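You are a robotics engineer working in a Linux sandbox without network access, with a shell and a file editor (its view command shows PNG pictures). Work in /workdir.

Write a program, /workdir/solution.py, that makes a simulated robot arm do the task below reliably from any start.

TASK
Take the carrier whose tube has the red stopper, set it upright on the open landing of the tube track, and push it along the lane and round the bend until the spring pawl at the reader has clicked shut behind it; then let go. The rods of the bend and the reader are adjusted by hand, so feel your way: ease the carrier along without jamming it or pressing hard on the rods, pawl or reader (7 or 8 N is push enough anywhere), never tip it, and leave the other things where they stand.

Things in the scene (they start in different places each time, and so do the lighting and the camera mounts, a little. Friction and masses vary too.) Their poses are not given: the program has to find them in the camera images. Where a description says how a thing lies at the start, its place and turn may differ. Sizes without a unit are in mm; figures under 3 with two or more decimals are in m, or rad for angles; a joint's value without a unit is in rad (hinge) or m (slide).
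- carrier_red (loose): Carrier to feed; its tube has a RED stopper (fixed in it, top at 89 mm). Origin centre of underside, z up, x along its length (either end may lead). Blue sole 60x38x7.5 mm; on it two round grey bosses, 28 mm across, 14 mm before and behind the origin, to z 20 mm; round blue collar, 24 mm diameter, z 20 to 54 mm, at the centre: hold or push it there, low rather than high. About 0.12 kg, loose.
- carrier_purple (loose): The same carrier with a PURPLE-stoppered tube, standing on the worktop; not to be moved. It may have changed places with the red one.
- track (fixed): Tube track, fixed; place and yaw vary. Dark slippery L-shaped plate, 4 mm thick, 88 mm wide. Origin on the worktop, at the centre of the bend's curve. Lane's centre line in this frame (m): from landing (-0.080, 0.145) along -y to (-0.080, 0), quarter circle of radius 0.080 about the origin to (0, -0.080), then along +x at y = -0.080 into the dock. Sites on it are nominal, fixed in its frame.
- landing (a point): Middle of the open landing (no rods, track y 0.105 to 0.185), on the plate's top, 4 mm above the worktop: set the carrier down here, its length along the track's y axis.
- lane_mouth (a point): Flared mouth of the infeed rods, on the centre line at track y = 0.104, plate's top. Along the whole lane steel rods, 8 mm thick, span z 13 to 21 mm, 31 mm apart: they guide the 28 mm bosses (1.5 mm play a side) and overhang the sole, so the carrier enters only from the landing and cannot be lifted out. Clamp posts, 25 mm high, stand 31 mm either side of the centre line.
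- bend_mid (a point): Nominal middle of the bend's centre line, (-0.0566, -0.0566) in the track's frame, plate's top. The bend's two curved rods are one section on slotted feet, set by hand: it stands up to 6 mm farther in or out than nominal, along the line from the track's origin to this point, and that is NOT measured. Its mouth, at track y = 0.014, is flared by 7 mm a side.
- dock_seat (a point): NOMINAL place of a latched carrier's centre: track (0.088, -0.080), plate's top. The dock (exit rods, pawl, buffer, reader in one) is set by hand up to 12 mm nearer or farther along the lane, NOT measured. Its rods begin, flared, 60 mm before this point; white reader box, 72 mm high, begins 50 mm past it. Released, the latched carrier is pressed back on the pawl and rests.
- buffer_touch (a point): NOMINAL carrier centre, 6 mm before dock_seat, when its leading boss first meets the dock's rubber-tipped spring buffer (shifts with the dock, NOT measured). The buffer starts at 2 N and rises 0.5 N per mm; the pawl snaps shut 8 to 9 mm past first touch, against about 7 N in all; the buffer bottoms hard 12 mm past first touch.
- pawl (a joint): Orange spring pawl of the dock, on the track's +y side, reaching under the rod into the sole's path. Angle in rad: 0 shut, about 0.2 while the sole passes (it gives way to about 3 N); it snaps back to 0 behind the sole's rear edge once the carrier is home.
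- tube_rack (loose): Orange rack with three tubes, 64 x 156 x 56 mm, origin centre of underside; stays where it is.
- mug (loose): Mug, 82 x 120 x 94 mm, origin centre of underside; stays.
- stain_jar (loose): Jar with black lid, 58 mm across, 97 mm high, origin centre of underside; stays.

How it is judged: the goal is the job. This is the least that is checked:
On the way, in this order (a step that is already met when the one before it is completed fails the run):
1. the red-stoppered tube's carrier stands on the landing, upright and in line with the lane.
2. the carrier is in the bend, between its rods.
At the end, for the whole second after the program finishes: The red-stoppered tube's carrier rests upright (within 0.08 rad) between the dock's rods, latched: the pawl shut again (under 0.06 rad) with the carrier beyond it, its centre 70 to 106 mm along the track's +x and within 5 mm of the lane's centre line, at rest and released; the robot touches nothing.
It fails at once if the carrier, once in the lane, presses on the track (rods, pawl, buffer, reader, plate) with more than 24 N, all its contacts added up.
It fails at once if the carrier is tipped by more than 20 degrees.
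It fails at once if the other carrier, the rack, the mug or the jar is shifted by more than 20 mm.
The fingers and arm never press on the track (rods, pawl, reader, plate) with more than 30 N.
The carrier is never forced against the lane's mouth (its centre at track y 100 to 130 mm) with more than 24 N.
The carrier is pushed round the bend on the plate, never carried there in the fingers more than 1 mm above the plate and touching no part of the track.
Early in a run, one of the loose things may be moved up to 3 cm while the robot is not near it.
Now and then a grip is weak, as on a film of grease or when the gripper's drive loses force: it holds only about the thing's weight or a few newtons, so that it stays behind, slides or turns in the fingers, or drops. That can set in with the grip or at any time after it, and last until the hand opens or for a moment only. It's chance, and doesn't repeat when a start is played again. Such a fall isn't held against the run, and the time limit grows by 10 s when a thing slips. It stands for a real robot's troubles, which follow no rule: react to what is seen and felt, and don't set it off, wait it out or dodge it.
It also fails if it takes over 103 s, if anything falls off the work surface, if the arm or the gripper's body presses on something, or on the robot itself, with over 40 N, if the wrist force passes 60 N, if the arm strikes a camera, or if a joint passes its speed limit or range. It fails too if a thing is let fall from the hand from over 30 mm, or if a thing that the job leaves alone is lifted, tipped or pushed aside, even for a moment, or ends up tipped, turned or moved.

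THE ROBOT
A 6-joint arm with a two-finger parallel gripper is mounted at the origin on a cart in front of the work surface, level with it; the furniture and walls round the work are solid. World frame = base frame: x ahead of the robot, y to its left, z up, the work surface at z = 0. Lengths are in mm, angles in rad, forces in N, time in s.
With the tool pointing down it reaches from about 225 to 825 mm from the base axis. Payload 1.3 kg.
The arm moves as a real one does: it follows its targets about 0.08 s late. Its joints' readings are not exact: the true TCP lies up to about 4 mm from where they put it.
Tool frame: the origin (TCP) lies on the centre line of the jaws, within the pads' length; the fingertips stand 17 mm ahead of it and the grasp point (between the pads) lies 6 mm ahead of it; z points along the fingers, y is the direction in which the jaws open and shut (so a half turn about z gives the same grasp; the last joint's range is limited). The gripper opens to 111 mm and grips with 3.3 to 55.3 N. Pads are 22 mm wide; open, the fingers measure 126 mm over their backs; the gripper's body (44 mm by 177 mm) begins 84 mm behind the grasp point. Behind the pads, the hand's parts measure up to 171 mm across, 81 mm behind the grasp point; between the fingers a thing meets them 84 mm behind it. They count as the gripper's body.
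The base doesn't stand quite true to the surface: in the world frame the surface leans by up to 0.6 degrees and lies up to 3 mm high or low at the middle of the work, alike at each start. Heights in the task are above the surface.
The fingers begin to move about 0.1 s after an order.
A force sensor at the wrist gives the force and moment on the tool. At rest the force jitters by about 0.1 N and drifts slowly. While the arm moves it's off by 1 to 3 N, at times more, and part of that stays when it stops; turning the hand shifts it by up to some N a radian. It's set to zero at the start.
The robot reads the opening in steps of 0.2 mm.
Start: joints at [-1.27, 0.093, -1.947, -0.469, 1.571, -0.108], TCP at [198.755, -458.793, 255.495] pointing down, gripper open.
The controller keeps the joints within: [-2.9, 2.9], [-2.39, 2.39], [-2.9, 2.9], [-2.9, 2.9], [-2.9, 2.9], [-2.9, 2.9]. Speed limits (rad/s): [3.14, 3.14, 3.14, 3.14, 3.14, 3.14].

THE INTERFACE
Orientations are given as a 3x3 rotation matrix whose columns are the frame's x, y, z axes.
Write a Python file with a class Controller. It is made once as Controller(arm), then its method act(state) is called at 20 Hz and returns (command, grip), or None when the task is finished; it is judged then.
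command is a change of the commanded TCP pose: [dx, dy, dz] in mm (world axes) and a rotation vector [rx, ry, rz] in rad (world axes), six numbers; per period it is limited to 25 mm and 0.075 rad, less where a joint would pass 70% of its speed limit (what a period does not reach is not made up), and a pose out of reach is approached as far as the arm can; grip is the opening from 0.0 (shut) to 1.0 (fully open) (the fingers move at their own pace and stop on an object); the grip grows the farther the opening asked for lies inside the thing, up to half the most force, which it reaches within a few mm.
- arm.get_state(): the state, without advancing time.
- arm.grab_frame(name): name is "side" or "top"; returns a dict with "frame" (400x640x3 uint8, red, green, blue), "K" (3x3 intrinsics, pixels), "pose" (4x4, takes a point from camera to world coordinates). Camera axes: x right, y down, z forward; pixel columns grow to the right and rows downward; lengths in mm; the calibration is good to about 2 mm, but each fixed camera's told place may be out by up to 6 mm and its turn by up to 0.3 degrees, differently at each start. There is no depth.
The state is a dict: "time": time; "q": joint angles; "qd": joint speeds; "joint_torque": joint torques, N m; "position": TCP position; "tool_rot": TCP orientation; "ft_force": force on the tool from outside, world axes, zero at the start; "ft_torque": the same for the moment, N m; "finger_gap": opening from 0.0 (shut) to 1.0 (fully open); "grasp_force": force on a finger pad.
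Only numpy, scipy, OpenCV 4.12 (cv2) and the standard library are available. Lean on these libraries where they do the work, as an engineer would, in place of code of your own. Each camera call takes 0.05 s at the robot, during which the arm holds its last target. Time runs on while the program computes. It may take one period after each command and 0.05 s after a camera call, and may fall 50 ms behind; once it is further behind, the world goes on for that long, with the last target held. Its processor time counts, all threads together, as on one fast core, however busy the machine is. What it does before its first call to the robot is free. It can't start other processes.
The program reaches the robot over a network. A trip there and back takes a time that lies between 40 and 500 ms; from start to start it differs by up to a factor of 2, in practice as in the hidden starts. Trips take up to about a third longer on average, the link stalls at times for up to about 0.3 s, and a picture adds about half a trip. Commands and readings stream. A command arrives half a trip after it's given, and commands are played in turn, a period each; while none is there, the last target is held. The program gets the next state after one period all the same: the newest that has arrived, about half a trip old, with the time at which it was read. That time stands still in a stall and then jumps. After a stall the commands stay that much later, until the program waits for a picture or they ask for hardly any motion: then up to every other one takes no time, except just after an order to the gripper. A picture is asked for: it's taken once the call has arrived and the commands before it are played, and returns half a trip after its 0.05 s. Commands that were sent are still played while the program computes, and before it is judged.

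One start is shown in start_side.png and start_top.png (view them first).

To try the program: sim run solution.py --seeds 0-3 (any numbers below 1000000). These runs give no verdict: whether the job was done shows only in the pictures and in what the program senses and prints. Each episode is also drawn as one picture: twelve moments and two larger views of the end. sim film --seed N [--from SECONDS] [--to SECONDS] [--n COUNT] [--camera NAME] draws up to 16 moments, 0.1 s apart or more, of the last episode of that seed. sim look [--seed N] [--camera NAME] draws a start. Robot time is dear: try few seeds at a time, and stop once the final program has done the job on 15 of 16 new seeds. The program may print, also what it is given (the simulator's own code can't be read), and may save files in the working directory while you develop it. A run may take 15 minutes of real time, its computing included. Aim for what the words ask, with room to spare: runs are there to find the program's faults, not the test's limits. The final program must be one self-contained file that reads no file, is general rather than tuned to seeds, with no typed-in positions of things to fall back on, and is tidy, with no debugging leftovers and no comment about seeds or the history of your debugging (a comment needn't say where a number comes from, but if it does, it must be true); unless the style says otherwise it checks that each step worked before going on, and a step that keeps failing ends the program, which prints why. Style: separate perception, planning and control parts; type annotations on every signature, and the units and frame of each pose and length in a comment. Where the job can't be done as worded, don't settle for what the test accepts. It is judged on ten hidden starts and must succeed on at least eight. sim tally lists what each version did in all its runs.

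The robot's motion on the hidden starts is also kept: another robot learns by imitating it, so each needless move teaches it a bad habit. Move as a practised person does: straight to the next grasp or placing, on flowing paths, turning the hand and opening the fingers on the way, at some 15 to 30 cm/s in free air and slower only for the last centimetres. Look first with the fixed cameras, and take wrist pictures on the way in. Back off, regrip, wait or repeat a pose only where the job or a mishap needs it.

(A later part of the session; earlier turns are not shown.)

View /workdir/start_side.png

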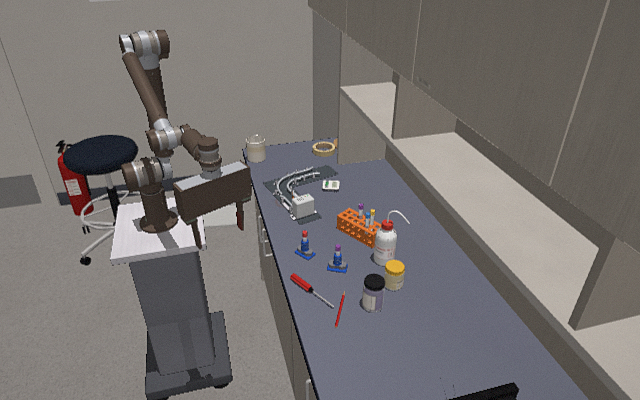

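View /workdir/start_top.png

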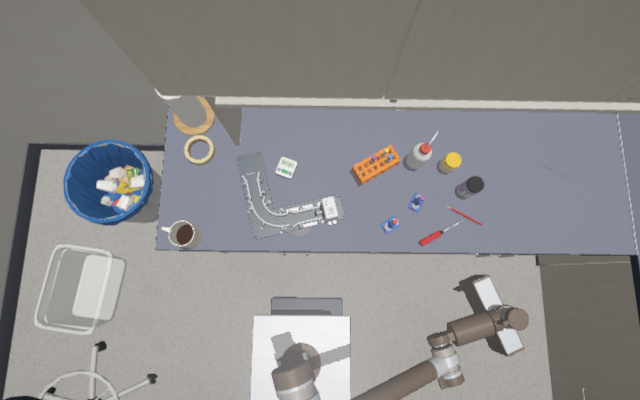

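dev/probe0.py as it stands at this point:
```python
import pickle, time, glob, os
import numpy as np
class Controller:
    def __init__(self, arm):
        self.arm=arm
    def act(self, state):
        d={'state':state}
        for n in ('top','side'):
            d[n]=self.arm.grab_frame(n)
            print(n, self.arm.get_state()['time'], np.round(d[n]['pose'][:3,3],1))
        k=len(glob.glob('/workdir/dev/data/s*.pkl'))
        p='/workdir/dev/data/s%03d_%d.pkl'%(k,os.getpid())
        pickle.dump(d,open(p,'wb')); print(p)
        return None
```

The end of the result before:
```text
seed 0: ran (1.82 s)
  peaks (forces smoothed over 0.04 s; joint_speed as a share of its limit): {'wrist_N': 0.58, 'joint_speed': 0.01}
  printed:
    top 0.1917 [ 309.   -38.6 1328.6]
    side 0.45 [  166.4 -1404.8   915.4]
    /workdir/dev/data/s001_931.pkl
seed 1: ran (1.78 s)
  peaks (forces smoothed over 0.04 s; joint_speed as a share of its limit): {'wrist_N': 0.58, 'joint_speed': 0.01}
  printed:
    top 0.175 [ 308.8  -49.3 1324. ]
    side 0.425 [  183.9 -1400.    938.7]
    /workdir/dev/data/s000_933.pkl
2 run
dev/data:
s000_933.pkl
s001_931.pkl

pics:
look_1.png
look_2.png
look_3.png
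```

```bash
cd /workdir; mv dev/data/s001_931.pkl dev/data/seed0.pkl; mv dev/data/s000_933.pkl dev/data/seed1.pkl; sim run dev/probe0.py --seeds 2-13 > /tmp/o.txt; python3 - <<'E'
import re,os
t=open('/tmp/o.txt').read()
for m in re.finditer(r'seed (\d+):.*?(/workdir/dev/data/\S+)',t,re.S):
    os.rename(m.group(2),'/workdir/dev/data/seed%s.pkl'%m.group(1))
E
grep -E "seed|top|side" /tmp/o.txt; python3 - <<'E'
import pickle,numpy as np,cv2
np.set_printoptions(precision=3,suppress=True)
T=[];S=[]
for s in range(14):
    d=pickle.load(open(f'/workdir/dev/data/seed{s}.pkl','rb'))
    if s<2:
        print(d['state'])
        for n in('top','side'): print(d[n]['K'],d[n]['pose'],d[n].keys())
    T.append(d['top']['frame'][70:280,130:560,::-1]); S.append(d['side']['frame'][110:340,150:480,::-1])
T=T[:12];S=S[:12]
cv2.imwrite('/tmp/T.png',cv2.resize(np.vstack([np.hstack(T[i:i+3]) for i in range(0,12,3)]),None,fx=1.5,fy=1.5,interpolation=cv2.INTER_CUBIC))
cv2.imwrite('/tmp/S.png',cv2.resize(np.vstack([np.hstack(S[i:i+4]) for i in range(0,12,4)]),None,fx=1.5,fy=1.5,interpolation=cv2.INTER_CUBIC))
E
```

View /tmp/T.png

View /tmp/S.png

```text
seed 2: ran (1.72 s)
    top 0.1583 [ 295.   -57.1 1352.7]
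    side 0.3667 [  189.  -1405.    933.8]
seed 3: ran (1.66 s)
    top 0.1333 [ 310.2  -57.4 1347.7]
    side 0.3167 [  165.9 -1407.4   930.4]
seed 4: ran (1.73 s)
    top 0.1667 [ 311.   -51.  1320.6]
    side 0.3833 [  172.9 -1398.7   939.2]
seed 5: ran (1.84 s)
    top 0.2 [ 285.3  -51.1 1350.5]
    side 0.475 [  194.9 -1410.    924.5]
seed 6: ran (1.66 s)
    top 0.1417 [ 293.1  -69.9 1351.3]
    side 0.3167 [  169.1 -1410.    939.6]
seed 7: ran (1.75 s)
    top 0.1667 [ 310.1  -40.3 1320.8]
    side 0.3917 [  168.2 -1423.7   909.5]
seed 8: ran (1.87 s)
    top 0.225 [ 284.2  -44.6 1342.4]
    side 0.5 [  194.8 -1396.8   932.6]
seed 9: ran (1.73 s)
    top 0.1667 [ 282.9  -55.9 1347.7]
    side 0.3833 [  185.1 -1424.6   922.2]
seed 10: ran (1.82 s)
    top 0.1833 [ 297.9  -54.9 1354.3]
    side 0.4583 [  181.  -1384.5   915.5]
seed 11: ran (1.71 s)
    top 0.1583 [ 286.3  -52.3 1321.8]
    side 0.3583 [  171.6 -1407.5   920.4]
seed 12: ran (1.64 s)
    top 0.1417 [ 289.9  -58.9 1353.4]
    side 0.3 [  189.2 -1416.5   935.1]
seed 13: ran (1.79 s)
    top 0.1833 [ 309.1  -65.  1330.4]
    side 0.4333 [  193.4 -1422.6   919.7]
{'time': 0.0, 'q': array([-1.267,  0.104, -1.948, -0.459,  1.576, -0.108]), 'qd': array([ 0.001, -0.014,  0.026, -0.033,  0.006, -0.001]), 'joint_torque': array([ -0.06 , -10.597,  11.553,  -1.875,  -0.005,   0.006]), 'position': array([ 200.655, -455.884,  247.634]), 'tool_rot': array([[ 0.4  , -0.916, -0.002],
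       [-0.916, -0.4  ,  0.024],
       [-0.022, -0.008, -1.   ]]), 'ft_force': array([0., 0., 0.]), 'ft_torque': array([-0.   , -0.001,  0.001]), 'grasp_force': 0.0, 'finger_gap': 0.9998290136789058}
[[387.517   0.    322.225]
 [  0.    387.517 199.067]
 [  0.      0.      1.   ]] [[   0.003   -0.981    0.192  308.98 ]
 [  -1.      -0.001    0.007  -38.621]
 [  -0.007   -0.192   -0.981 1328.566]
 [   0.       0.       0.       1.   ]] dict_keys(['frame', 'K', 'pose'])
[[462.502   0.    314.339]
 [  0.    462.502 193.174]
 [  0.      0.      1.   ]] [[    0.96     -0.165     0.227   166.352]
 [   -0.28     -0.504     0.817 -1404.755]
 [   -0.02     -0.848    -0.53    915.409]
 [    0.        0.        0.        1.   ]] dict_keys(['frame', 'K', 'pose'])
{'time': 0.0, 'q': array([-1.267,  0.104, -1.948, -0.459,  1.576, -0.108]), 'qd': array([ 0.   , -0.013,  0.026, -0.033,  0.008,  0.   ]), 'joint_torque': array([ -0.056, -10.618,  11.561,  -1.872,   0.013,   0.015]), 'position': array([ 200.656, -455.883,  247.632]), 'tool_rot': array([[ 0.4  , -0.916, -0.002],
       [-0.916, -0.4  ,  0.024],
       [-0.022, -0.008, -1.   ]]), 'ft_force': array([0., 0., 0.]), 'ft_torque': array([0.014, 0.009, 0.005]), 'grasp_force': 0.0, 'finger_gap': 0.9998290136789058}
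[[387.517   0.    322.225]
 [  0.    387.517 199.067]
 [  0.      0.      1.   ]] [[  -0.019   -0.986    0.168  308.768]
 [  -1.       0.02     0.002  -49.27 ]
 [  -0.006   -0.168   -0.986 1323.984]
 [   0.       0.       0.       1.   ]] dict_keys(['frame', 'K', 'pose'])
[[462.502   0.    314.339]
 [  0.    462.502 193.174]
 [  0.      0.      1.   ]] [[    0.964    -0.155     0.217   183.874]
 [   -0.267    -0.531     0.805 -1399.976]
 [   -0.009    -0.833    -0.553   938.701]
 [    0.        0.        0.        1.   ]] dict_keys(['frame', 'K', 'pose'])
```

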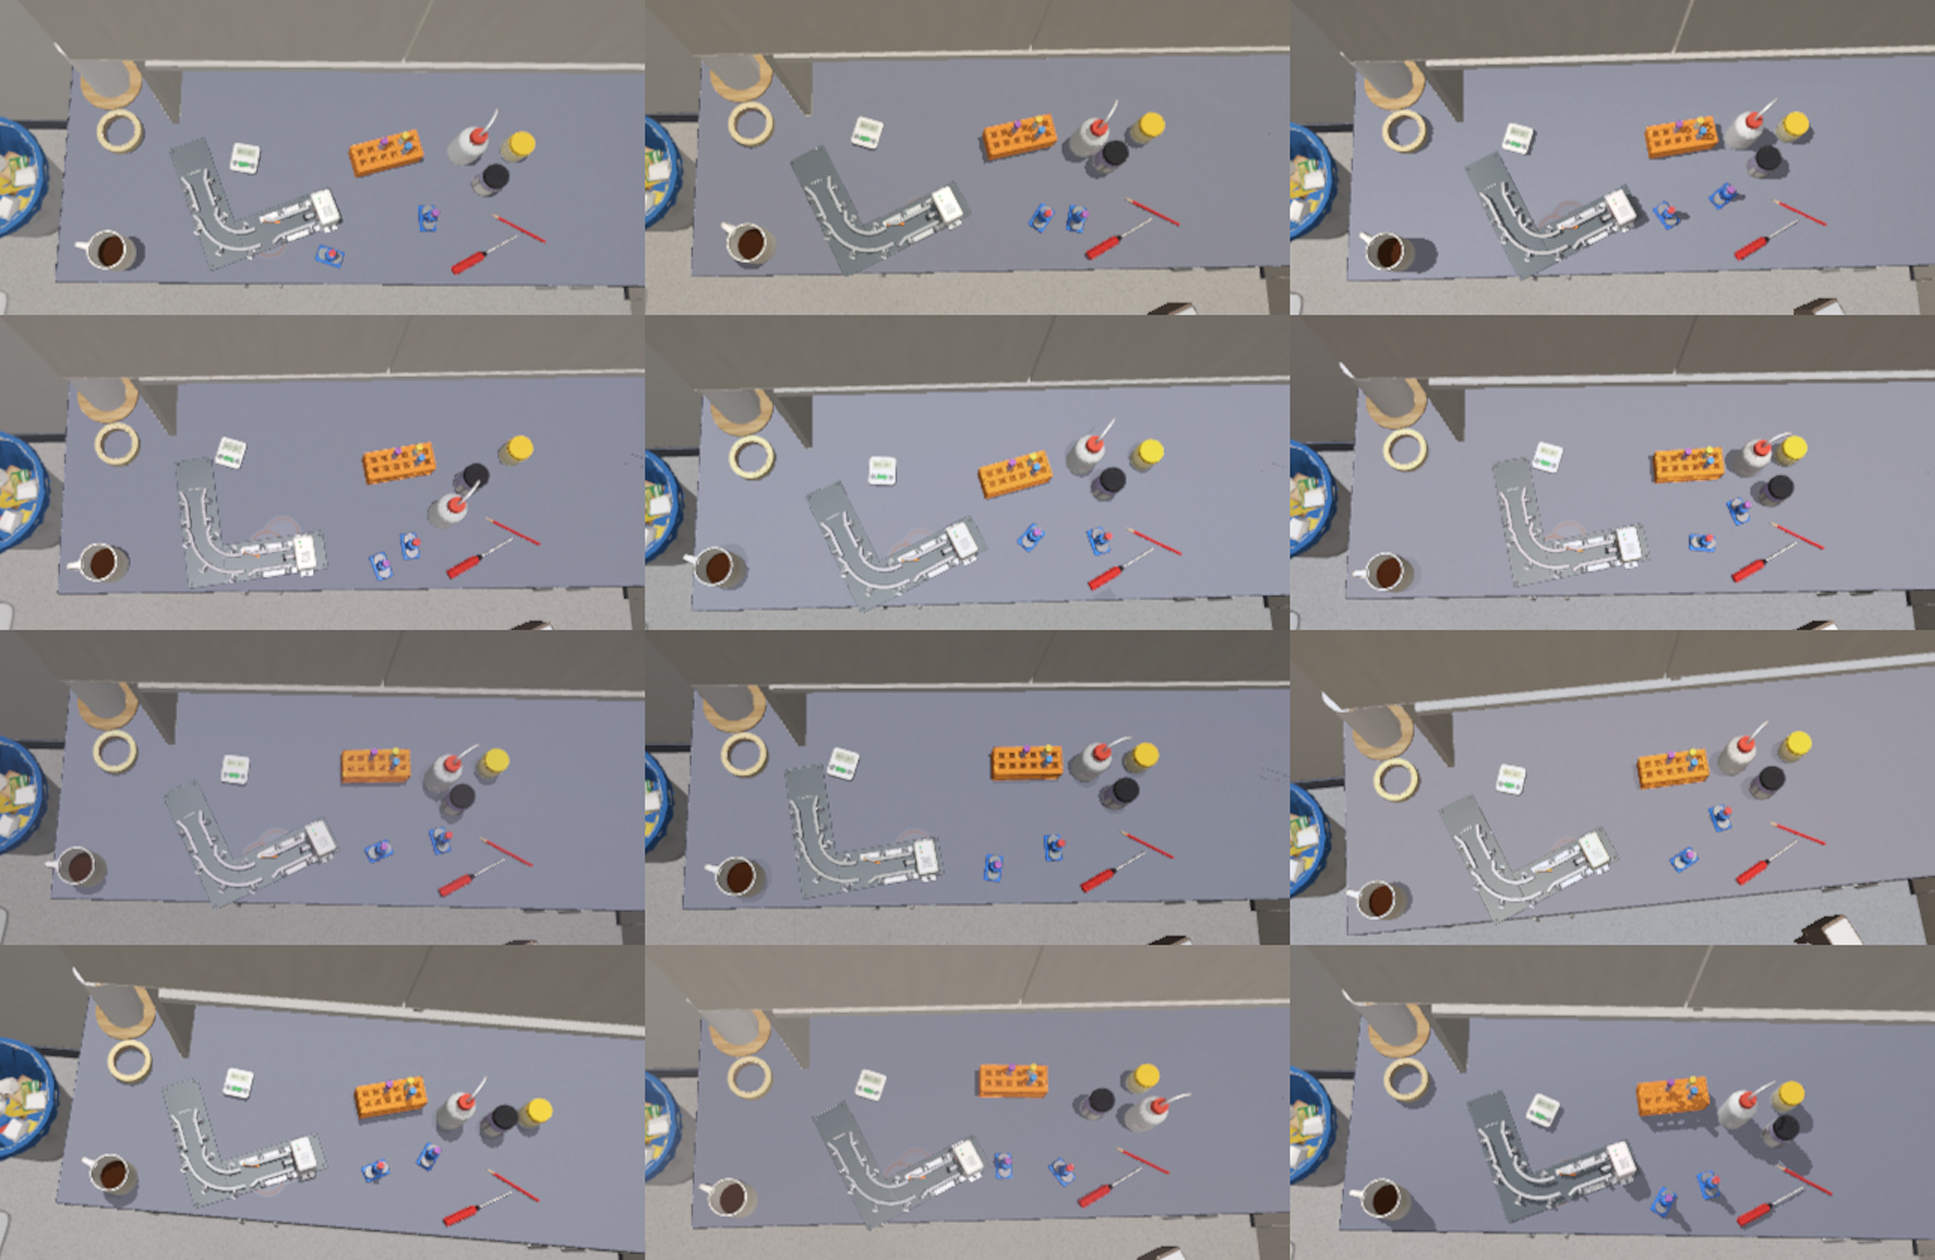

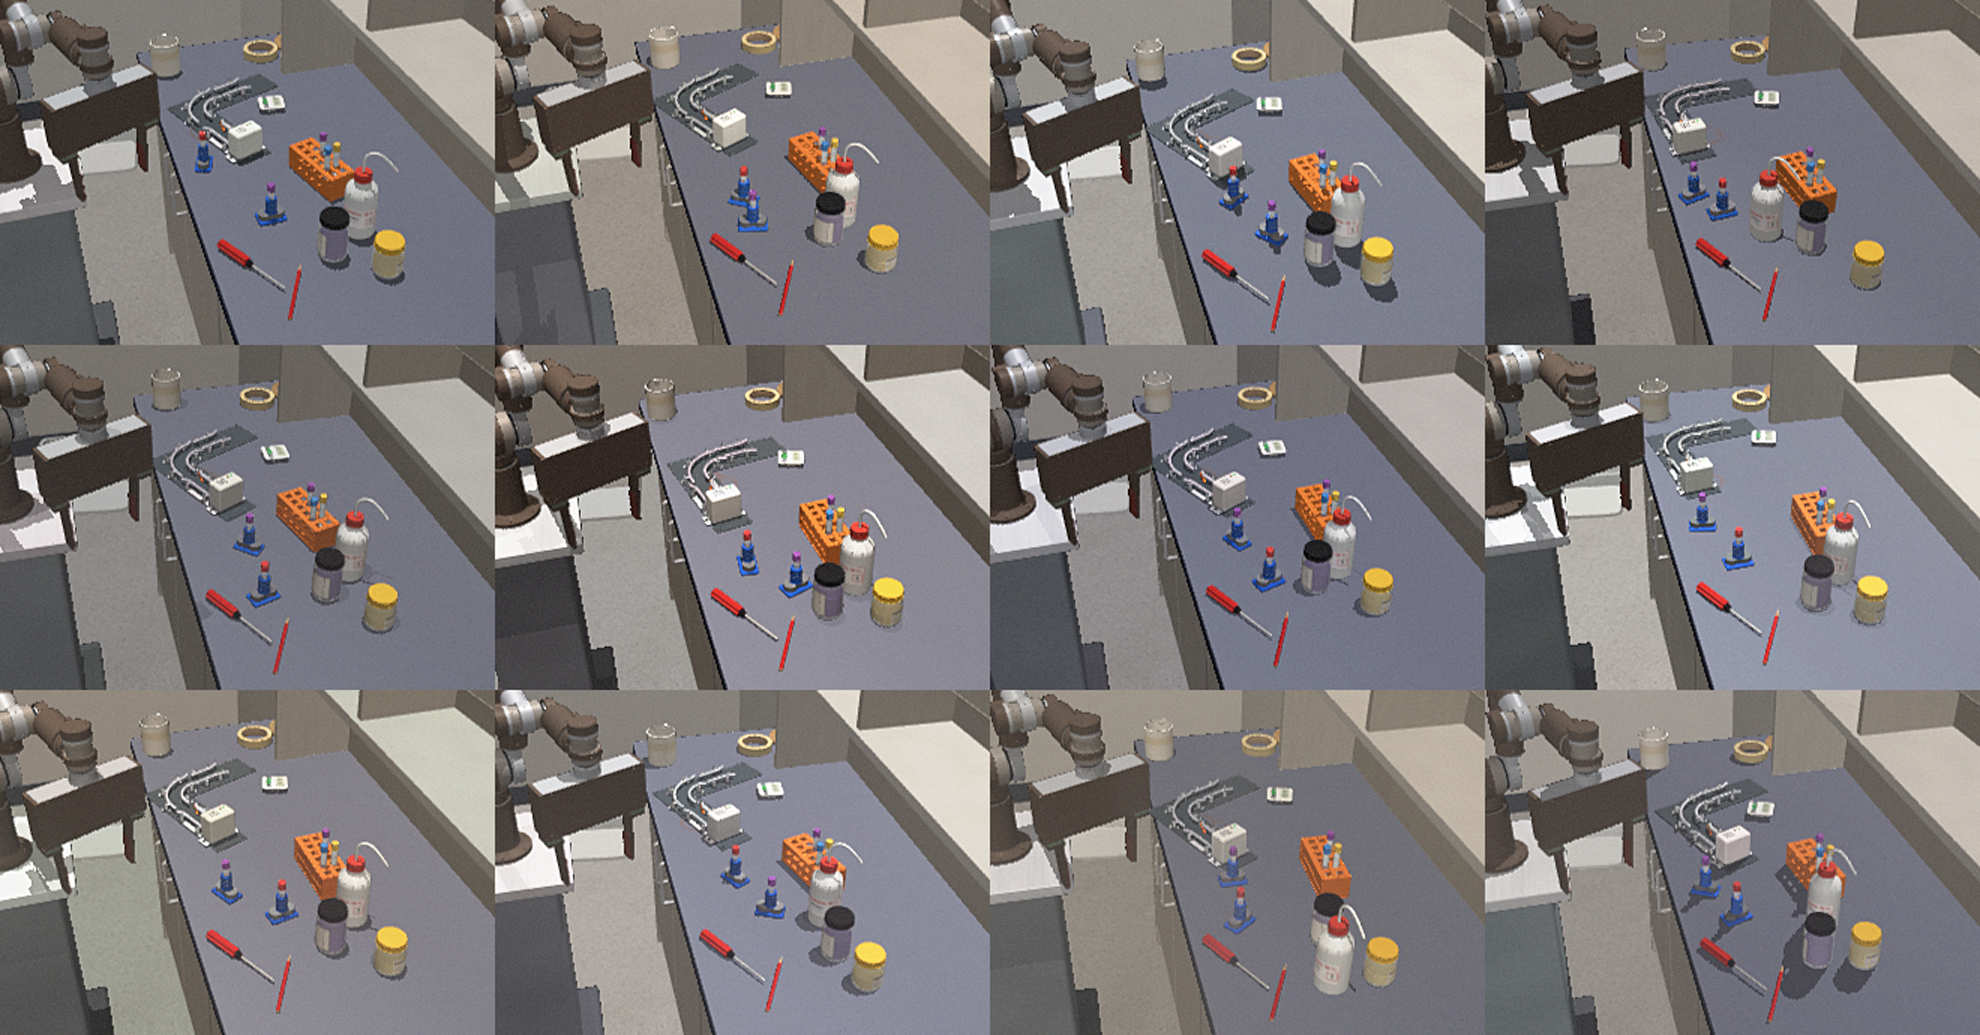

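```bash
cd /workdir/dev; cat > c.py <<'E'
import pickle,numpy as np,cv2
from scipy import ndimage,optimize
np.set_printoptions(precision=3,suppress=True,linewidth=160)
def load(s): return pickle.load(open(f'/workdir/dev/data/seed{s}.pkl','rb'))
def proj(c,P):
    Q=(P-c['pose'][:3,3])@c['pose'][:3,:3]
    return Q[...,:2]/Q[...,2:]*c['K'][0,0]+c['K'][:2,2]
def rect(c,img,xs,ys,z,pose=(0,0,0),interp=cv2.INTER_CUBIC):
    X,Y=np.meshgrid(xs,ys); co,si=np.cos(pose[2]),np.sin(pose[2])
    P=np.stack([pose[0]+co*X-si*Y,pose[1]+si*X+co*Y,np.full_like(X,z,dtype=float)],-1)
    uv=proj(c,P).astype(np.float32)
    return cv2.remap(img,uv[...,0],uv[...,1],interp)
E
cat > t1.py <<'E'
from c import *
def rods(b=0,d=0):
    o=[]
    for s in(-19.5,19.5):
        y=np.arange(20,85,3.);o.append(np.c_[np.full_like(y,-80+s),y])
        a=np.linspace(np.pi,1.5*np.pi,40);o.append(np.c_[(80+s)*np.cos(a),(80+s)*np.sin(a)]-b*0.7071)
    x=np.arange(55,125,3.)+d;o.append(np.c_[x,np.full_like(x,-99.5)])
    return np.vstack(o)
out=[];fits={}
for s in range(14):
    c=load(s)['top'];g=c['frame'].min(2).astype(np.float32)
    r=cv2.GaussianBlur(g,(0,0),0.7)-cv2.GaussianBlur(g,(0,0),2.0)
    xs=np.arange(150,850,3.);ys=np.arange(-600,600,3.)
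    R=np.clip(rect(c,r,xs,ys,17),-15,15);best=(-1e9,)
    for a in np.arange(0,360,3)*np.pi/180:
        p=rods()@np.array([[np.cos(a),np.sin(a)],[-np.sin(a),np.cos(a)]])
        T=np.zeros((115,115),np.float32);ij=np.round(p/3+57).astype(int);T[ij[:,1],ij[:,0]]=1
        m=cv2.matchTemplate(R,T,cv2.TM_CCORR)/T.sum();_,v,_,l=cv2.minMaxLoc(m)
        if v>best[0]:best=(v,xs[l[0]+57],ys[l[1]+57],a)
    def f(p):
        a=p[2]/100;q=rods(p[3])@np.array([[np.cos(a),np.sin(a)],[-np.sin(a),np.cos(a)]])+p[:2]
        uv=proj(c,np.c_[q,np.full(len(q),17)]);return -ndimage.map_coordinates(r,uv.T[::-1],order=3).mean()
    o=optimize.minimize(f,[best[1],best[2],best[3]*100,0],method='Powell')
    print(s,np.array(best),o.x,o.fun);p=(o.x[0],o.x[1],o.x[2]/100);fits[s]=p
    out.append(rect(c,c['frame'],np.arange(-150,230,.5),np.arange(210,-150,-.5),17,p)[...,::-1])
pickle.dump(fits,open('fits.pkl','wb'))
m=np.mean(out,0).astype(np.uint8)
ims=[m,out[0],out[3],out[6]]
for im in ims:
    for k in range(-150,230,50): cv2.line(im:=np.ascontiguousarray(im),(2*(k+150),0),(2*(k+150),8),(0,0,255))
cv2.imwrite('/tmp/z.png',np.vstack([np.hstack(ims[:2]),np.hstack(ims[2:])]))
E
python3 t1.py
```

View /tmp/z.png

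```text
0 [ 13.386 540.     84.      4.974] [537.249  82.265 499.558  -1.273] -27.196978
1 [ 14.395 507.    105.      5.131] [504.692 102.757 516.002  -2.052] -28.388771
2 [ 13.776 513.     48.      5.131] [510.767  46.241 516.387  -4.247] -34.483246
3 [ 12.005 501.     90.      4.817] [500.335  90.528 483.927  -2.616] -19.36734
4 [ 14.076 495.     63.      5.184] [495.92   62.969 515.331   1.19 ] -27.158283
5 [ 11.11  519.     12.      4.869] [516.52   13.182 489.45   -5.222] -22.759077
6 [ 14.548 498.     66.      5.184] [499.038  64.691 518.151   0.753] -24.552826
7 [ 13.832 516.    135.      4.869] [514.643 136.419 487.514  -2.381] -23.561483
8 [ 13.555 501.     99.      5.079] [502.822  97.584 509.557   4.439] -28.288637
9 [ 12.99  528.    114.      5.027] [527.207 115.615 501.392  -3.047] -26.039663
10 [ 13.315 501.     39.      5.184] [500.111  40.536 516.384  -2.131] -20.793331
11 [ 15.    528.     51.      5.079] [525.82   51.168 508.786  -2.779] -39.525787
12 [ 13.761 507.     36.      4.869] [507.383  36.928 484.654  -1.691] -26.894585
13 [ 12.989 516.     60.      4.869] [512.815  60.734 488.433  -5.067] -24.802387
```

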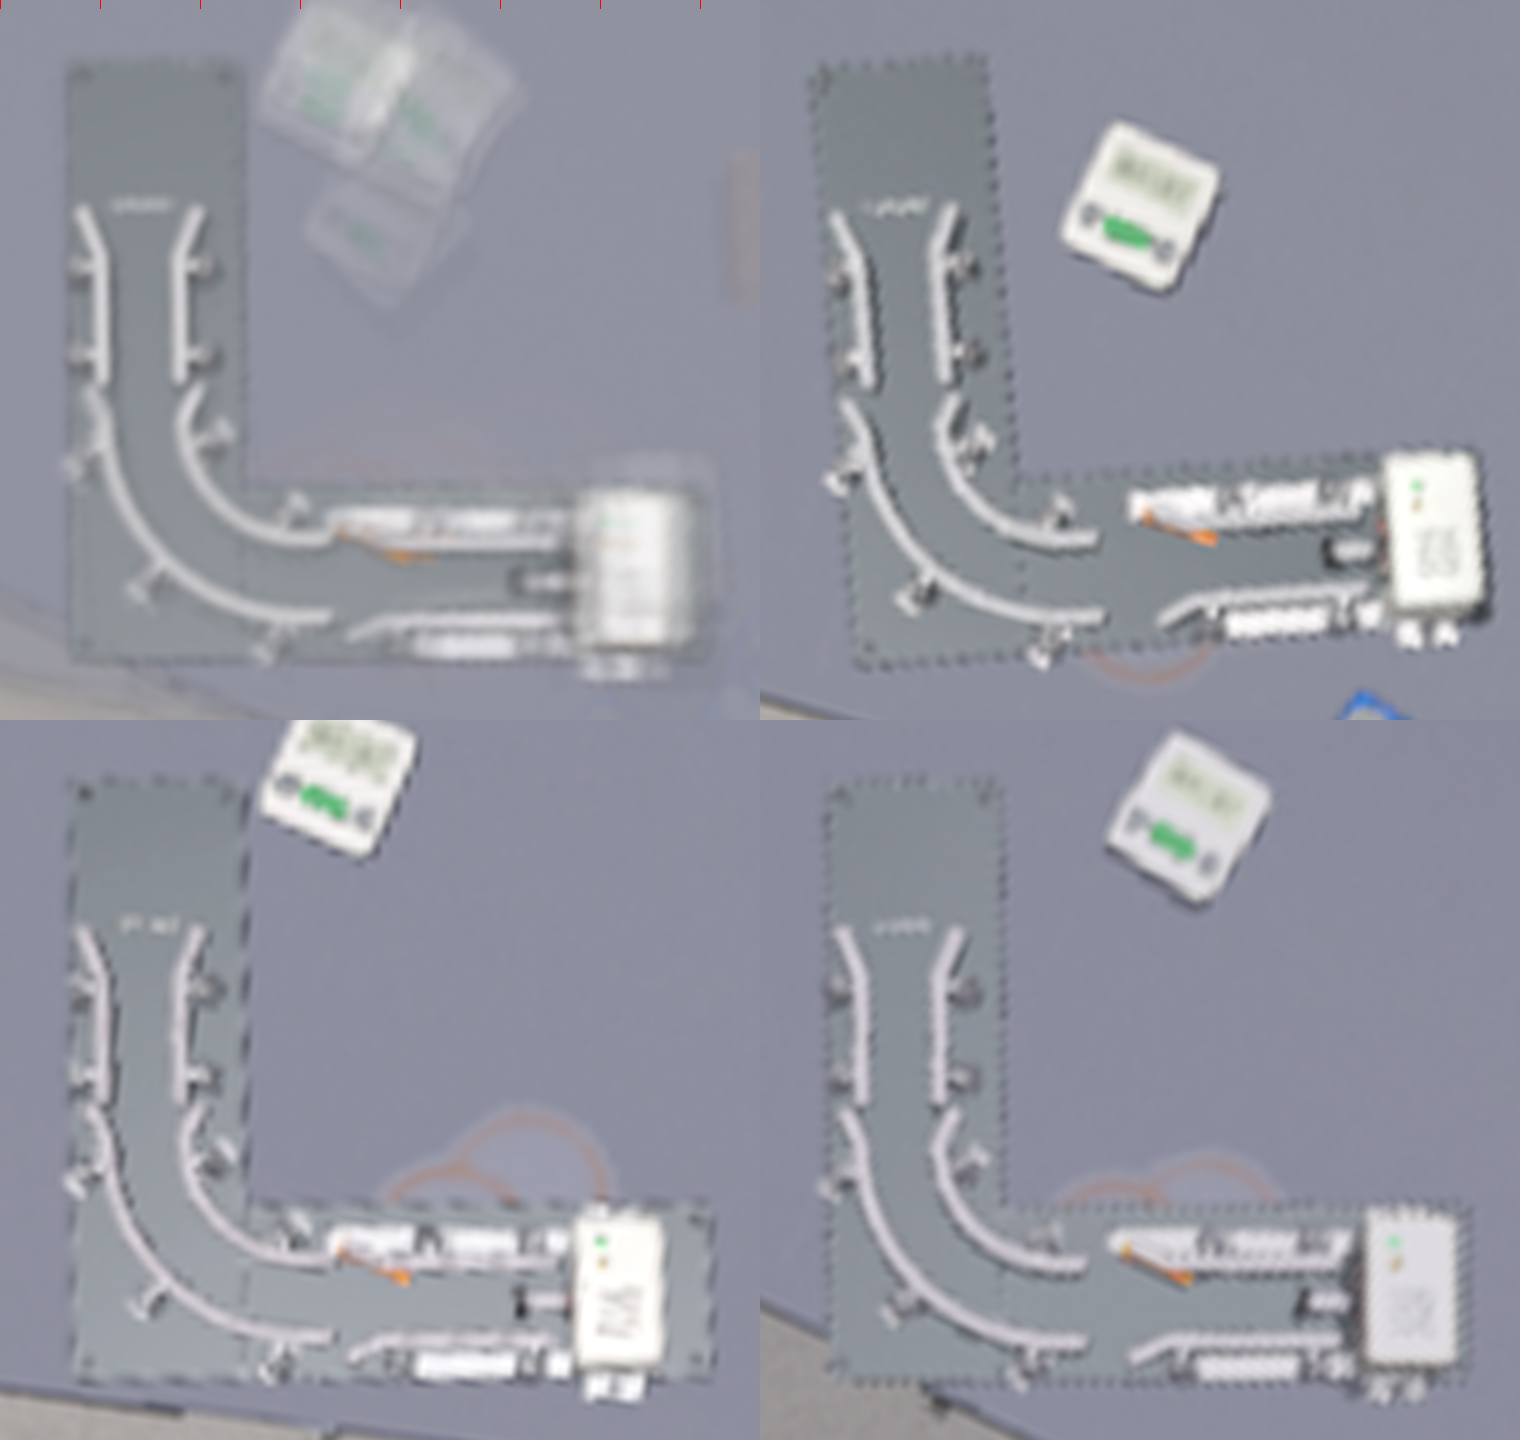

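```bash
cd /workdir; cat > dev/probe1.py <<'E'
import pickle
import numpy as np
from scipy.spatial.transform import Rotation as Rot
def down(yaw):
    c,s=np.cos(yaw),np.sin(yaw)
    return np.array([[c,s,0],[s,-c,0],[0,0,-1.]])
class Controller:
    def __init__(self, arm):
        self.arm=arm; self.log=[]; self.pics=[]; self.g=1.0
        self.p=np.array([198.755,-458.793,255.495]); self.R=down(-1.162)
        self.gen=self.run()
    def step(self,p,R):
        c=np.r_[p-self.p,Rot.from_matrix(R@self.R.T).as_rotvec()]
        self.p,self.R=np.array(p,float),R
        return c
    def move(self,p,yaw,T):
        p0=self.p.copy();R0=self.R;rv=Rot.from_matrix(down(yaw)@R0.T).as_rotvec();n=int(T*20)
        for i in range(1,n+1):
            u=i/n;u=u**3*(10-15*u+6*u*u)
            yield self.step(p0+(np.array(p)-p0)*u,Rot.from_rotvec(rv*u).as_matrix()@R0)
    def wait(self,T):
        for i in range(int(T*20)): yield np.zeros(6)
    def pic(self):
        d={n:self.arm.grab_frame(n) for n in('top','side')};d['state']=self.arm.get_state();d['cmd']=(self.p,self.R);self.pics.append(d)
    def touch(self):
        yield from self.wait(.5)
        f0=self.s['ft_force'][2]
        while self.s['ft_force'][2]-f0<4 and self.p[2]>2:
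            yield self.step(self.p-[0,0,.25],self.R)
        yield from self.wait(.7)
        self.pic()
    def run(self):
        yield from self.wait(1); self.pic()
        self.g=.5
        yield from self.move([430,-280,140],-1.162,2); yield from self.wait(.7); self.pic()
        yield from self.move([430,-280,140],0.2,1.5); yield from self.wait(.7); self.pic()
        yield from self.move([530,-140,140],-1.3,1.5)
        yield from self.move([530,-140,28],-1.3,1.2)
        yield from self.touch()
        yield from self.move([530,-140,140],-1.3,1.2)
        self.g=.25
        yield from self.move([634,190,140],-1.444,2); yield from self.wait(.7); self.pic()
        yield from self.move([634,190,32],-1.444,1.2)
        yield from self.touch()
        yield from self.move([634,190,60],-1.444,.7)
        yield from self.move([450,100,60],-.6,2);yield from self.wait(.7); self.pic()
        yield from self.move([431,10,60],.127,2);yield from self.wait(.7); self.pic()
    def act(self, state):
        self.s=state; self.log.append((state,self.p.copy(),self.R.copy(),self.g))
        c=next(self.gen,None)
        if c is None:
            pickle.dump((self.log,self.pics),open('/workdir/dev/data/p1.pkl','wb')); return None
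        return c,self.g
E
sim run dev/probe1.py --seeds 3; cd dev; python3 - <<'E'
from c import *
from scipy.spatial.transform import Rotation as Rot
log,pics=pickle.load(open('data/p1.pkl','rb'))
for s,p,R,g in log[::5]:
    print('%.2f'%s['time'],p.round(1),(s['position']-p).round(1),Rot.from_matrix(s['tool_rot']@R.T).as_rotvec().round(3),s['ft_force'].round(1),'%.1f'%(111*s['finger_gap']))
E
```

```text
seed 3: ran (33.04 s)
  peaks (forces smoothed over 0.04 s; joint_speed as a share of its limit): {'wrist_N': 13.06, 'joint_speed': 0.63}
seed 3 drawn, picture: /workdir/pics/film_15_3.png
1 run
0.00 [ 198.8 -458.8  255.5] [ 1.9  2.9 -7.9] [0.024 0.002 0.003] [0. 0. 0.] 111.0
0.21 [ 198.8 -458.8  255.5] [ 2.   2.8 -7.6] [0.023 0.001 0.003] [-0.3  0.   0.6] 111.0
0.46 [ 198.8 -458.8  255.5] [ 2.1  2.6 -7.4] [0.023 0.001 0.003] [-0.1 -0.3 -0. ] 111.0
0.71 [ 198.8 -458.8  255.5] [ 2.   2.8 -7.6] [0.023 0.001 0.003] [ 0.1 -0.2 -0.4] 111.0
0.96 [ 198.8 -458.8  255.5] [ 2.   2.8 -7.7] [0.023 0.001 0.003] [ 0.1 -0.1 -0.6] 111.0
1.59 [ 202.5 -455.9  253.6] [-1.7 -0.2 -5.7] [0.023 0.001 0.003] [-0.1 -0.4 -0. ] 105.7
1.84 [ 222.7 -440.3  243.5] [-19.9 -16.5   7.7] [-0.001  0.007 -0.009] [-0.4 -1.8  0.3] 67.6
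2.09 [ 262.4 -409.6  223.7] [-30.2 -23.4  14.5] [-0.001  0.004 -0.004] [-0.6 -0.6  0.1] 55.6
2.34 [ 314.4 -369.4  197.7] [-36.7 -29.   22.6] [-0.01  -0.    -0.002] [ 0.4  0.4 -0.7] 55.6
2.59 [ 366.4 -329.2  171.8] [-34.5 -27.8  22.1] [-0.008 -0.004 -0.001] [ 0.9 -0.7 -2.3] 55.6
2.84 [ 406.1 -298.5  152. ] [-20.5 -15.6  17.3] [-0.    -0.012  0.009] [1.7 0.5 0.4] 55.6
3.09 [ 426.3 -282.9  141.9] [-10.7  -3.2   6.9] [ 0.005 -0.004  0.008] [-2.1 -0.4 -0.9] 55.6
3.34 [ 430. -280.  140.] [-1.2  0.9  0.9] [ 0.002 -0.001  0.002] [-0.4 -0.6 -0.7] 55.6
3.59 [ 430. -280.  140.] [0.  0.3 0.1] [ 0.001 -0.     0.   ] [-0.1 -0.2 -0.2] 55.6
3.84 [ 430. -280.  140.] [ 0.1  0.2 -0. ] [ 0. -0.  0.] [-0.3 -0.  -0.2] 55.6
4.45 [ 430. -280.  140.] [ 0.1  0.1 -0. ] [ 0. -0. -0.] [-0.3 -0.1 -0.1] 55.6
4.70 [ 430. -280.  140.] [ 0.1  0.1 -0. ] [ 0.    -0.    -0.068] [-0.2  0.2  0.3] 55.6
4.95 [ 430. -280.  140.] [ 0.1  0.1 -0. ] [ 0.    -0.    -0.206] [-1.2  0.2 -0.5] 55.6
5.19 [ 430. -280.  140.] [ 0.1  0.1 -0. ] [ 0.    -0.    -0.304] [-0.3  0.1  0.6] 55.6
5.45 [ 430. -280.  140.] [ 0.1  0.1 -0. ] [ 0.    -0.    -0.278] [ 0.3 -0.2  0.5] 55.6
5.70 [ 430. -280.  140.] [ 0.1  0.1 -0. ] [ 0.    -0.    -0.155] [-0.9  0.9  0.5] 55.6
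5.95 [ 430. -280.  140.] [ 0.1  0.1 -0. ] [ 0.    -0.    -0.053] [-0.4 -0.  -0.3] 55.6
6.20 [ 430. -280.  140.] [ 0.1  0.1 -0. ] [ 0.    -0.    -0.046] [-0.4  0.1 -0.1] 55.6
6.45 [ 430. -280.  140.] [ 0.1  0.1 -0. ] [ 0.    -0.    -0.048] [-0.6  0.2 -0.2] 55.6
7.06 [ 430.3 -279.6  140. ] [-0.2 -0.3 -0. ] [-0.     0.    -0.045] [-0.4  0.2 -0.1] 55.6
7.31 [ 438.7 -267.9  140. ] [ -8.4 -11.7  -0. ] [-0.001  0.001  0.05 ] [-0.9 -0.7 -0.8] 55.6
7.56 [ 461.7 -235.6  140. ] [-24.8 -35.9   0.2] [-0.006  0.005  0.247] [ 0.1 -1.  -0.6] 55.6
7.81 [ 492.4 -192.7  140. ] [-30.9 -47.2   0.8] [-0.012  0.004  0.37 ] [-1.3 -3.2  0.6] 55.6
8.06 [ 517.8 -157.1  140. ] [-24.  -38.    0.7] [-0.004 -0.003  0.367] [ 0.4 -0.7 -0.3] 55.6
8.31 [ 529.1 -141.2  140. ] [ -9.5 -16.2   0.6] [-0.003 -0.003  0.202] [-0.4 -0.4  0.5] 55.6
8.56 [ 530.  -140.   139.4] [-0.1 -2.6  1.2] [-0.002 -0.004  0.066] [ 0.7  0.  -0.5] 55.6
8.81 [ 530. -140.  123.] [ 0.6 -1.2 14.8] [-0.001 -0.001  0.063] [-0.5 -0.4 -0.2] 55.6
9.06 [ 530. -140.   84.] [ 2.4 -1.3 30.7] [-0.002 -0.004  0.067] [ 0.4  0.8 -0.3] 55.6
9.31 [ 530. -140.   45.] [ 2.3 -1.1 27.6] [-0.002 -0.003  0.067] [-0.7 -1.4  0.5] 55.6
9.56 [ 530.  -140.    28.6] [ 1.9 -1.   9.9] [-0.001 -0.002  0.068] [ 0.2 -1.2  0.5] 55.6
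9.81 [ 530. -140.   28.] [ 0.7 -0.5  0.5] [-0.001 -0.001  0.07 ] [-0.1 -0.3 -0.2] 55.6
10.06 [ 530. -140.   28.] [ 0.3 -0.3  0.3] [-0.    -0.001  0.07 ] [-0.1  0.   0. ] 55.6
10.31 [ 530.  -140.    27.2] [ 0.1 -0.   0.9] [-0.    -0.     0.071] [-0.3 -0.5 -0.1] 55.6
10.56 [ 530. -140.   26.] [0.2 0.2 1. ] [-0.    -0.     0.071] [-0.2  0.1 -0. ] 55.6
10.81 [ 530.  -140.    24.8] [0.  0.3 0.9] [0.    0.    0.071] [-0.3  0.1 -0.3] 55.6
11.06 [ 530.  -140.    23.5] [-0.   0.3  0.8] [0.    0.    0.071] [-0.3 -0.   0.1] 55.6
11.31 [ 530.  -140.    22.2] [0.1 0.2 1.2] [-0.    -0.     0.071] [ 0.1 -0.1 -0.3] 55.6
11.56 [ 530. -140.   21.] [0.2 0.2 1.2] [-0.    -0.     0.071] [-0.2 -0.1 -0.4] 55.6
11.80 [ 530.  -140.    19.8] [-0.1  0.3  1.1] [0.    0.    0.071] [-0.4 -0.  -0.5] 55.6
12.06 [ 530.  -140.    18.5] [-0.   0.3  1.1] [0.    0.    0.071] [-0.1 -0.2 -0.2] 55.6
12.31 [ 530.  -140.    17.2] [0.1 0.2 1.2] [ 0.    -0.     0.071] [ 0.  -0.1 -0.2] 55.6
12.55 [ 530. -140.   16.] [0.2 0.2 1.3] [ 0.    -0.     0.071] [-0.2 -0.2 -0.2] 55.6
12.81 [ 530.  -140.    14.8] [0.2 0.2 1.3] [-0.    -0.     0.071] [-0.2 -0.  -0. ] 55.6
13.06 [ 530.  -140.    13.5] [-0.1  0.3  1.1] [0.    0.    0.071] [-0.1 -0.2 -0.4] 55.6
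13.30 [ 530.  -140.    12.2] [-0.1  0.3  1.1] [0.    0.    0.071] [-0.2 -0.3 -0.3] 55.6
13.56 [ 530. -140.   11.] [0.  0.3 1.1] [0.    0.    0.071] [-0.1 -0.  -0.7] 55.6
13.81 [ 530. -140.   10.] [ 0.3 -0.   2. ] [-0.001 -0.002  0.083] [-5.2  0.7  7.3] 55.4
14.06 [ 530. -140.   10.] [ 0.3 -0.   1.9] [-0.002 -0.003  0.083] [-7.2  1.8 11. ] 55.4
14.31 [ 530. -140.   10.] [ 0.3 -0.   1.9] [-0.002 -0.003  0.083] [-7.   2.  10.7] 55.4
14.94 [ 530.  -140.    10.7] [ 0.3 -0.   1.2] [-0.002 -0.003  0.083] [-7.1  2.  10.7] 55.4
15.19 [ 530.  -140.    29.8] [  0.1   0.1 -17.8] [-0.    -0.001  0.078] [ 0.9 -0.5  2.6] 55.4
15.44 [ 530. -140.   75.] [ -4.6   2.  -39.2] [0.006 0.014 0.079] [-0.8 -0.8 -0.9] 55.6
15.69 [ 530.  -140.   120.2] [ -3.8   1.7 -35.6] [0.005 0.012 0.079] [ 1.  -0.4 -0.6] 55.6
15.94 [ 530.  -140.   139.3] [ -3.2   1.5 -16.1] [0.004 0.01  0.079] [ 0.4 -0.4 -0.1] 55.6
16.18 [ 530.4 -138.8  140. ] [-1.8 -0.5 -3.1] [0.002 0.005 0.075] [ 0.2 -0.6 -0.1] 55.6
16.44 [ 536.  -120.9  140. ] [ -6.1 -18.2  -0.9] [-0.001  0.002  0.071] [-0.4 -0.2 -0.2] 31.1
16.69 [550.6 -74.8 140. ] [-11.2 -36.9   1.7] [-0.    -0.003  0.079] [-0.4 -1.5  0.3] 27.7
16.94 [572.3  -5.7 140. ] [-15.  -52.1   5.7] [-0.007 -0.009  0.086] [-0.8  2.   0.3] 27.7
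17.19 [596.4  70.7 140. ] [-15.5 -55.5   5.9] [-0.007 -0.009  0.089] [ 1.2  0.7 -0.6] 27.7
17.44 [617.  136.2 140. ] [-12.8 -41.6   6.1] [ 0.004 -0.01   0.09 ] [-0.6 -0.4 -1.3] 27.7
17.69 [629.8 176.6 140. ] [ -8.2 -20.6   6.1] [ 0.005 -0.009  0.087] [ 1.4 -0.6  1.1] 27.7
17.94 [633.9 189.6 140. ] [-2.7 -3.7  3.5] [ 0.004 -0.005  0.077] [-0.   0.2 -0.3] 27.7
18.19 [634. 190. 140.] [-0.1  0.1  0.7] [ 0.001 -0.001  0.071] [ 0.7 -1.  -0.2] 27.7
18.44 [634. 190. 140.] [-0.1  0.1  0.1] [ 0.    -0.     0.071] [ 0.1 -0.3 -0. ] 27.7
18.68 [634. 190. 140.] [-0.  0. -0.] [0.    0.    0.071] [ 0.4 -0.4 -0.3] 27.7
19.30 [634.  190.  136.2] [-0.   0.   3.8] [-0.     0.     0.071] [ 0.1 -0.2 -0. ] 27.7
19.55 [634.  190.  110.3] [ 3.3  0.6 23.6] [ 0.001 -0.008  0.071] [1.5 0.  0.8] 27.7
19.80 [634.  190.   69.4] [ 1.5  0.4 28.9] [ 0.    -0.002  0.071] [ 1.6 -1.2  0.8] 27.7
20.04 [634. 190.  39.] [ 1.1  0.2 19.8] [-0.    -0.     0.071] [-0.5 -0.3 -0.5] 27.7
20.29 [634. 190.  32.] [0.3 0.1 2.8] [-0.     0.001  0.071] [-0.3  0.2 -1.1] 27.7
20.55 [634. 190.  32.] [0.5 0.1 0.5] [ 0.    -0.001  0.071] [ 0.1 -0.1 -0.1] 27.7
20.79 [634. 190.  32.] [0.1 0.1 0.2] [ 0.    -0.001  0.071] [ 0.1 -0.2 -0.4] 27.7
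21.05 [634.  190.   30.8] [0.2 0.  1.2] [ 0.    -0.001  0.071] [ 0.2 -0.1 -0.3] 27.7
21.30 [634.  190.   29.5] [0.1 0.  0.9] [-0.    -0.     0.071] [-0.1 -0.3 -0. ] 27.7
21.55 [634.  190.   28.2] [-0.2 -0.1  0.6] [-0.     0.     0.071] [-0.1 -0.1 -0.1] 27.7
21.80 [634. 190.  27.] [-0.   0.   0.8] [-0.     0.     0.071] [ 0.2 -0.3 -0. ] 27.7
22.05 [634.  190.   25.8] [ 0.1 -0.   0.9] [-0.    -0.     0.071] [ 0.3 -0.  -0.3] 27.7
22.29 [634.  190.   24.5] [0.2 0.  1. ] [-0.    -0.     0.071] [-0.  -0.1  0.2] 27.7
22.55 [634.  190.   23.2] [-0.1 -0.   0.7] [-0.     0.     0.071] [ 0.3 -0.3  0. ] 27.7
22.80 [634. 190.  22.] [-0.1 -0.   0.8] [-0.     0.     0.071] [ 0.2 -0.2 -0.1] 27.7
23.05 [634.  190.   20.8] [ 0.  -0.   0.9] [-0.    -0.     0.071] [ 0.4 -0.2 -0.1] 27.7
23.30 [634.  190.   19.5] [0.1 0.  0.9] [-0.    -0.     0.071] [ 0.8 -0.  -0.3] 27.7
23.55 [634.  190.   18.2] [-0.2  0.   0.7] [0.    0.    0.071] [ 0.5 -0.   0.2] 27.7
23.79 [634. 190.  17.] [0.4 0.2 1.9] [ 0.001 -0.002  0.071] [-1.4 -0.3  4. ] 27.7
24.05 [634. 190.  17.] [0.9 0.3 1.9] [ 0.001 -0.004  0.072] [-1.9 -0.6  6.8] 27.7
24.30 [634. 190.  17.] [0.9 0.3 1.9] [ 0.001 -0.004  0.071] [-2.  -0.4  5.6] 27.7
24.91 [634.  190.   17.1] [0.9 0.3 1.8] [ 0.001 -0.004  0.071] [-1.9 -0.4  5.9] 27.7
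25.16 [634.  190.   32.8] [  0.9   0.3 -13.9] [ 0.001 -0.004  0.071] [-1.1 -0.2  5.4] 27.7
25.40 [634. 190.  57.] [ -3.3  -0.8 -23.1] [-0.002  0.011  0.069] [0.8 0.4 0.7] 27.7
25.66 [633.8 189.9  60. ] [-0.8  0.1 -1.9] [-0.     0.002  0.07 ] [0.4 0.1 0.6] 27.7
25.91 [626.5 186.4  60. ] [6.6 3.4 0.2] [-0.     0.001  0.044] [ 0.3 -0.5 -0. ] 27.7
26.16 [604.  175.3  60. ] [17.3 10.4  1. ] [ 0.    -0.001 -0.002] [1.  0.2 0.1] 27.7
26.41 [567.5 157.5  60. ] [26.5 14.7  1.4] [ 0.001 -0.002 -0.043] [ 1.9 -0.4 -0.7] 27.7
26.66 [524.9 136.6  60. ] [30.  16.   1.7] [ 0.001 -0.003 -0.057] [ 0.4  0.9 -0.3] 27.7
26.91 [486.4 117.8  60. ] [26.5 14.   2. ] [ 0.001 -0.004 -0.039] [ 0.2  0.6 -0.8] 27.7
27.16 [460.7 105.2  60. ] [17.4  9.3  2.2] [ 0.001 -0.004  0.003] [-0.7 -0.5 -0.2] 27.7
27.41 [450.7 100.3  60. ] [7.  4.1 2.3] [ 0.    -0.005  0.051] [ 0.   0.7 -0.6] 27.7
27.66 [450. 100.  60.] [0.8 0.7 0.9] [ 0.    -0.002  0.072] [-0.1 -0.5 -0.3] 27.7
27.91 [450. 100.  60.] [0.3 0.1 0.6] [ 0.    -0.001  0.072] [ 0.1 -0.3 -0.2] 27.7
28.16 [450. 100.  60.] [0.2 0.  0.5] [ 0.    -0.001  0.071] [-0.  -0.4 -0.3] 27.7
28.77 [449.9  99.7  60. ] [0.2 0.3 0.5] [ 0.    -0.001  0.068] [ 0.1 -0.3 -0.3] 27.7
29.02 [448.9  94.8  60. ] [0.9 4.  0.2] [ 0.    -0.     0.039] [ 0.3  0.3 -0.2] 27.7
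29.27 [446.2  82.2  60. ] [ 1.4  9.2 -1.5] [-0.     0.003 -0.003] [ 0.3 -0.2  0.5] 27.7
29.52 [442.3  63.4  60. ] [ 2.  13.  -2.2] [-0.     0.005 -0.035] [-0.9 -0.1 -0.2] 27.7
29.77 [437.9  42.5  60. ] [ 2.3 13.9 -2.1] [ 0.     0.005 -0.042] [ 0.1  0.9 -1. ] 27.7
30.02 [434.1  24.7  60. ] [ 1.9 12.  -2.1] [ 0.     0.005 -0.028] [-0.7  0.7  0.9] 27.7
30.27 [431.8  13.6  60. ] [ 0.8  6.9 -2. ] [0.    0.005 0.012] [-1.3 -0.6 -0. ] 27.7
30.52 [431.   10.1  60. ] [-0.3  1.8 -1.8] [0.001 0.004 0.054] [-0.6 -0.1 -0.8] 27.7
30.77 [431.  10.  60.] [-0.2  0.  -0.5] [0.    0.001 0.071] [-0.2  0.1  0.2] 27.7
31.02 [431.  10.  60.] [-0.   0.  -0.1] [0.    0.    0.071] [-0.4  0.3  0. ] 27.7
31.27 [431.  10.  60.] [-0. -0.  0.] [-0.     0.     0.071] [-0.3  0.2  0. ] 27.7
```

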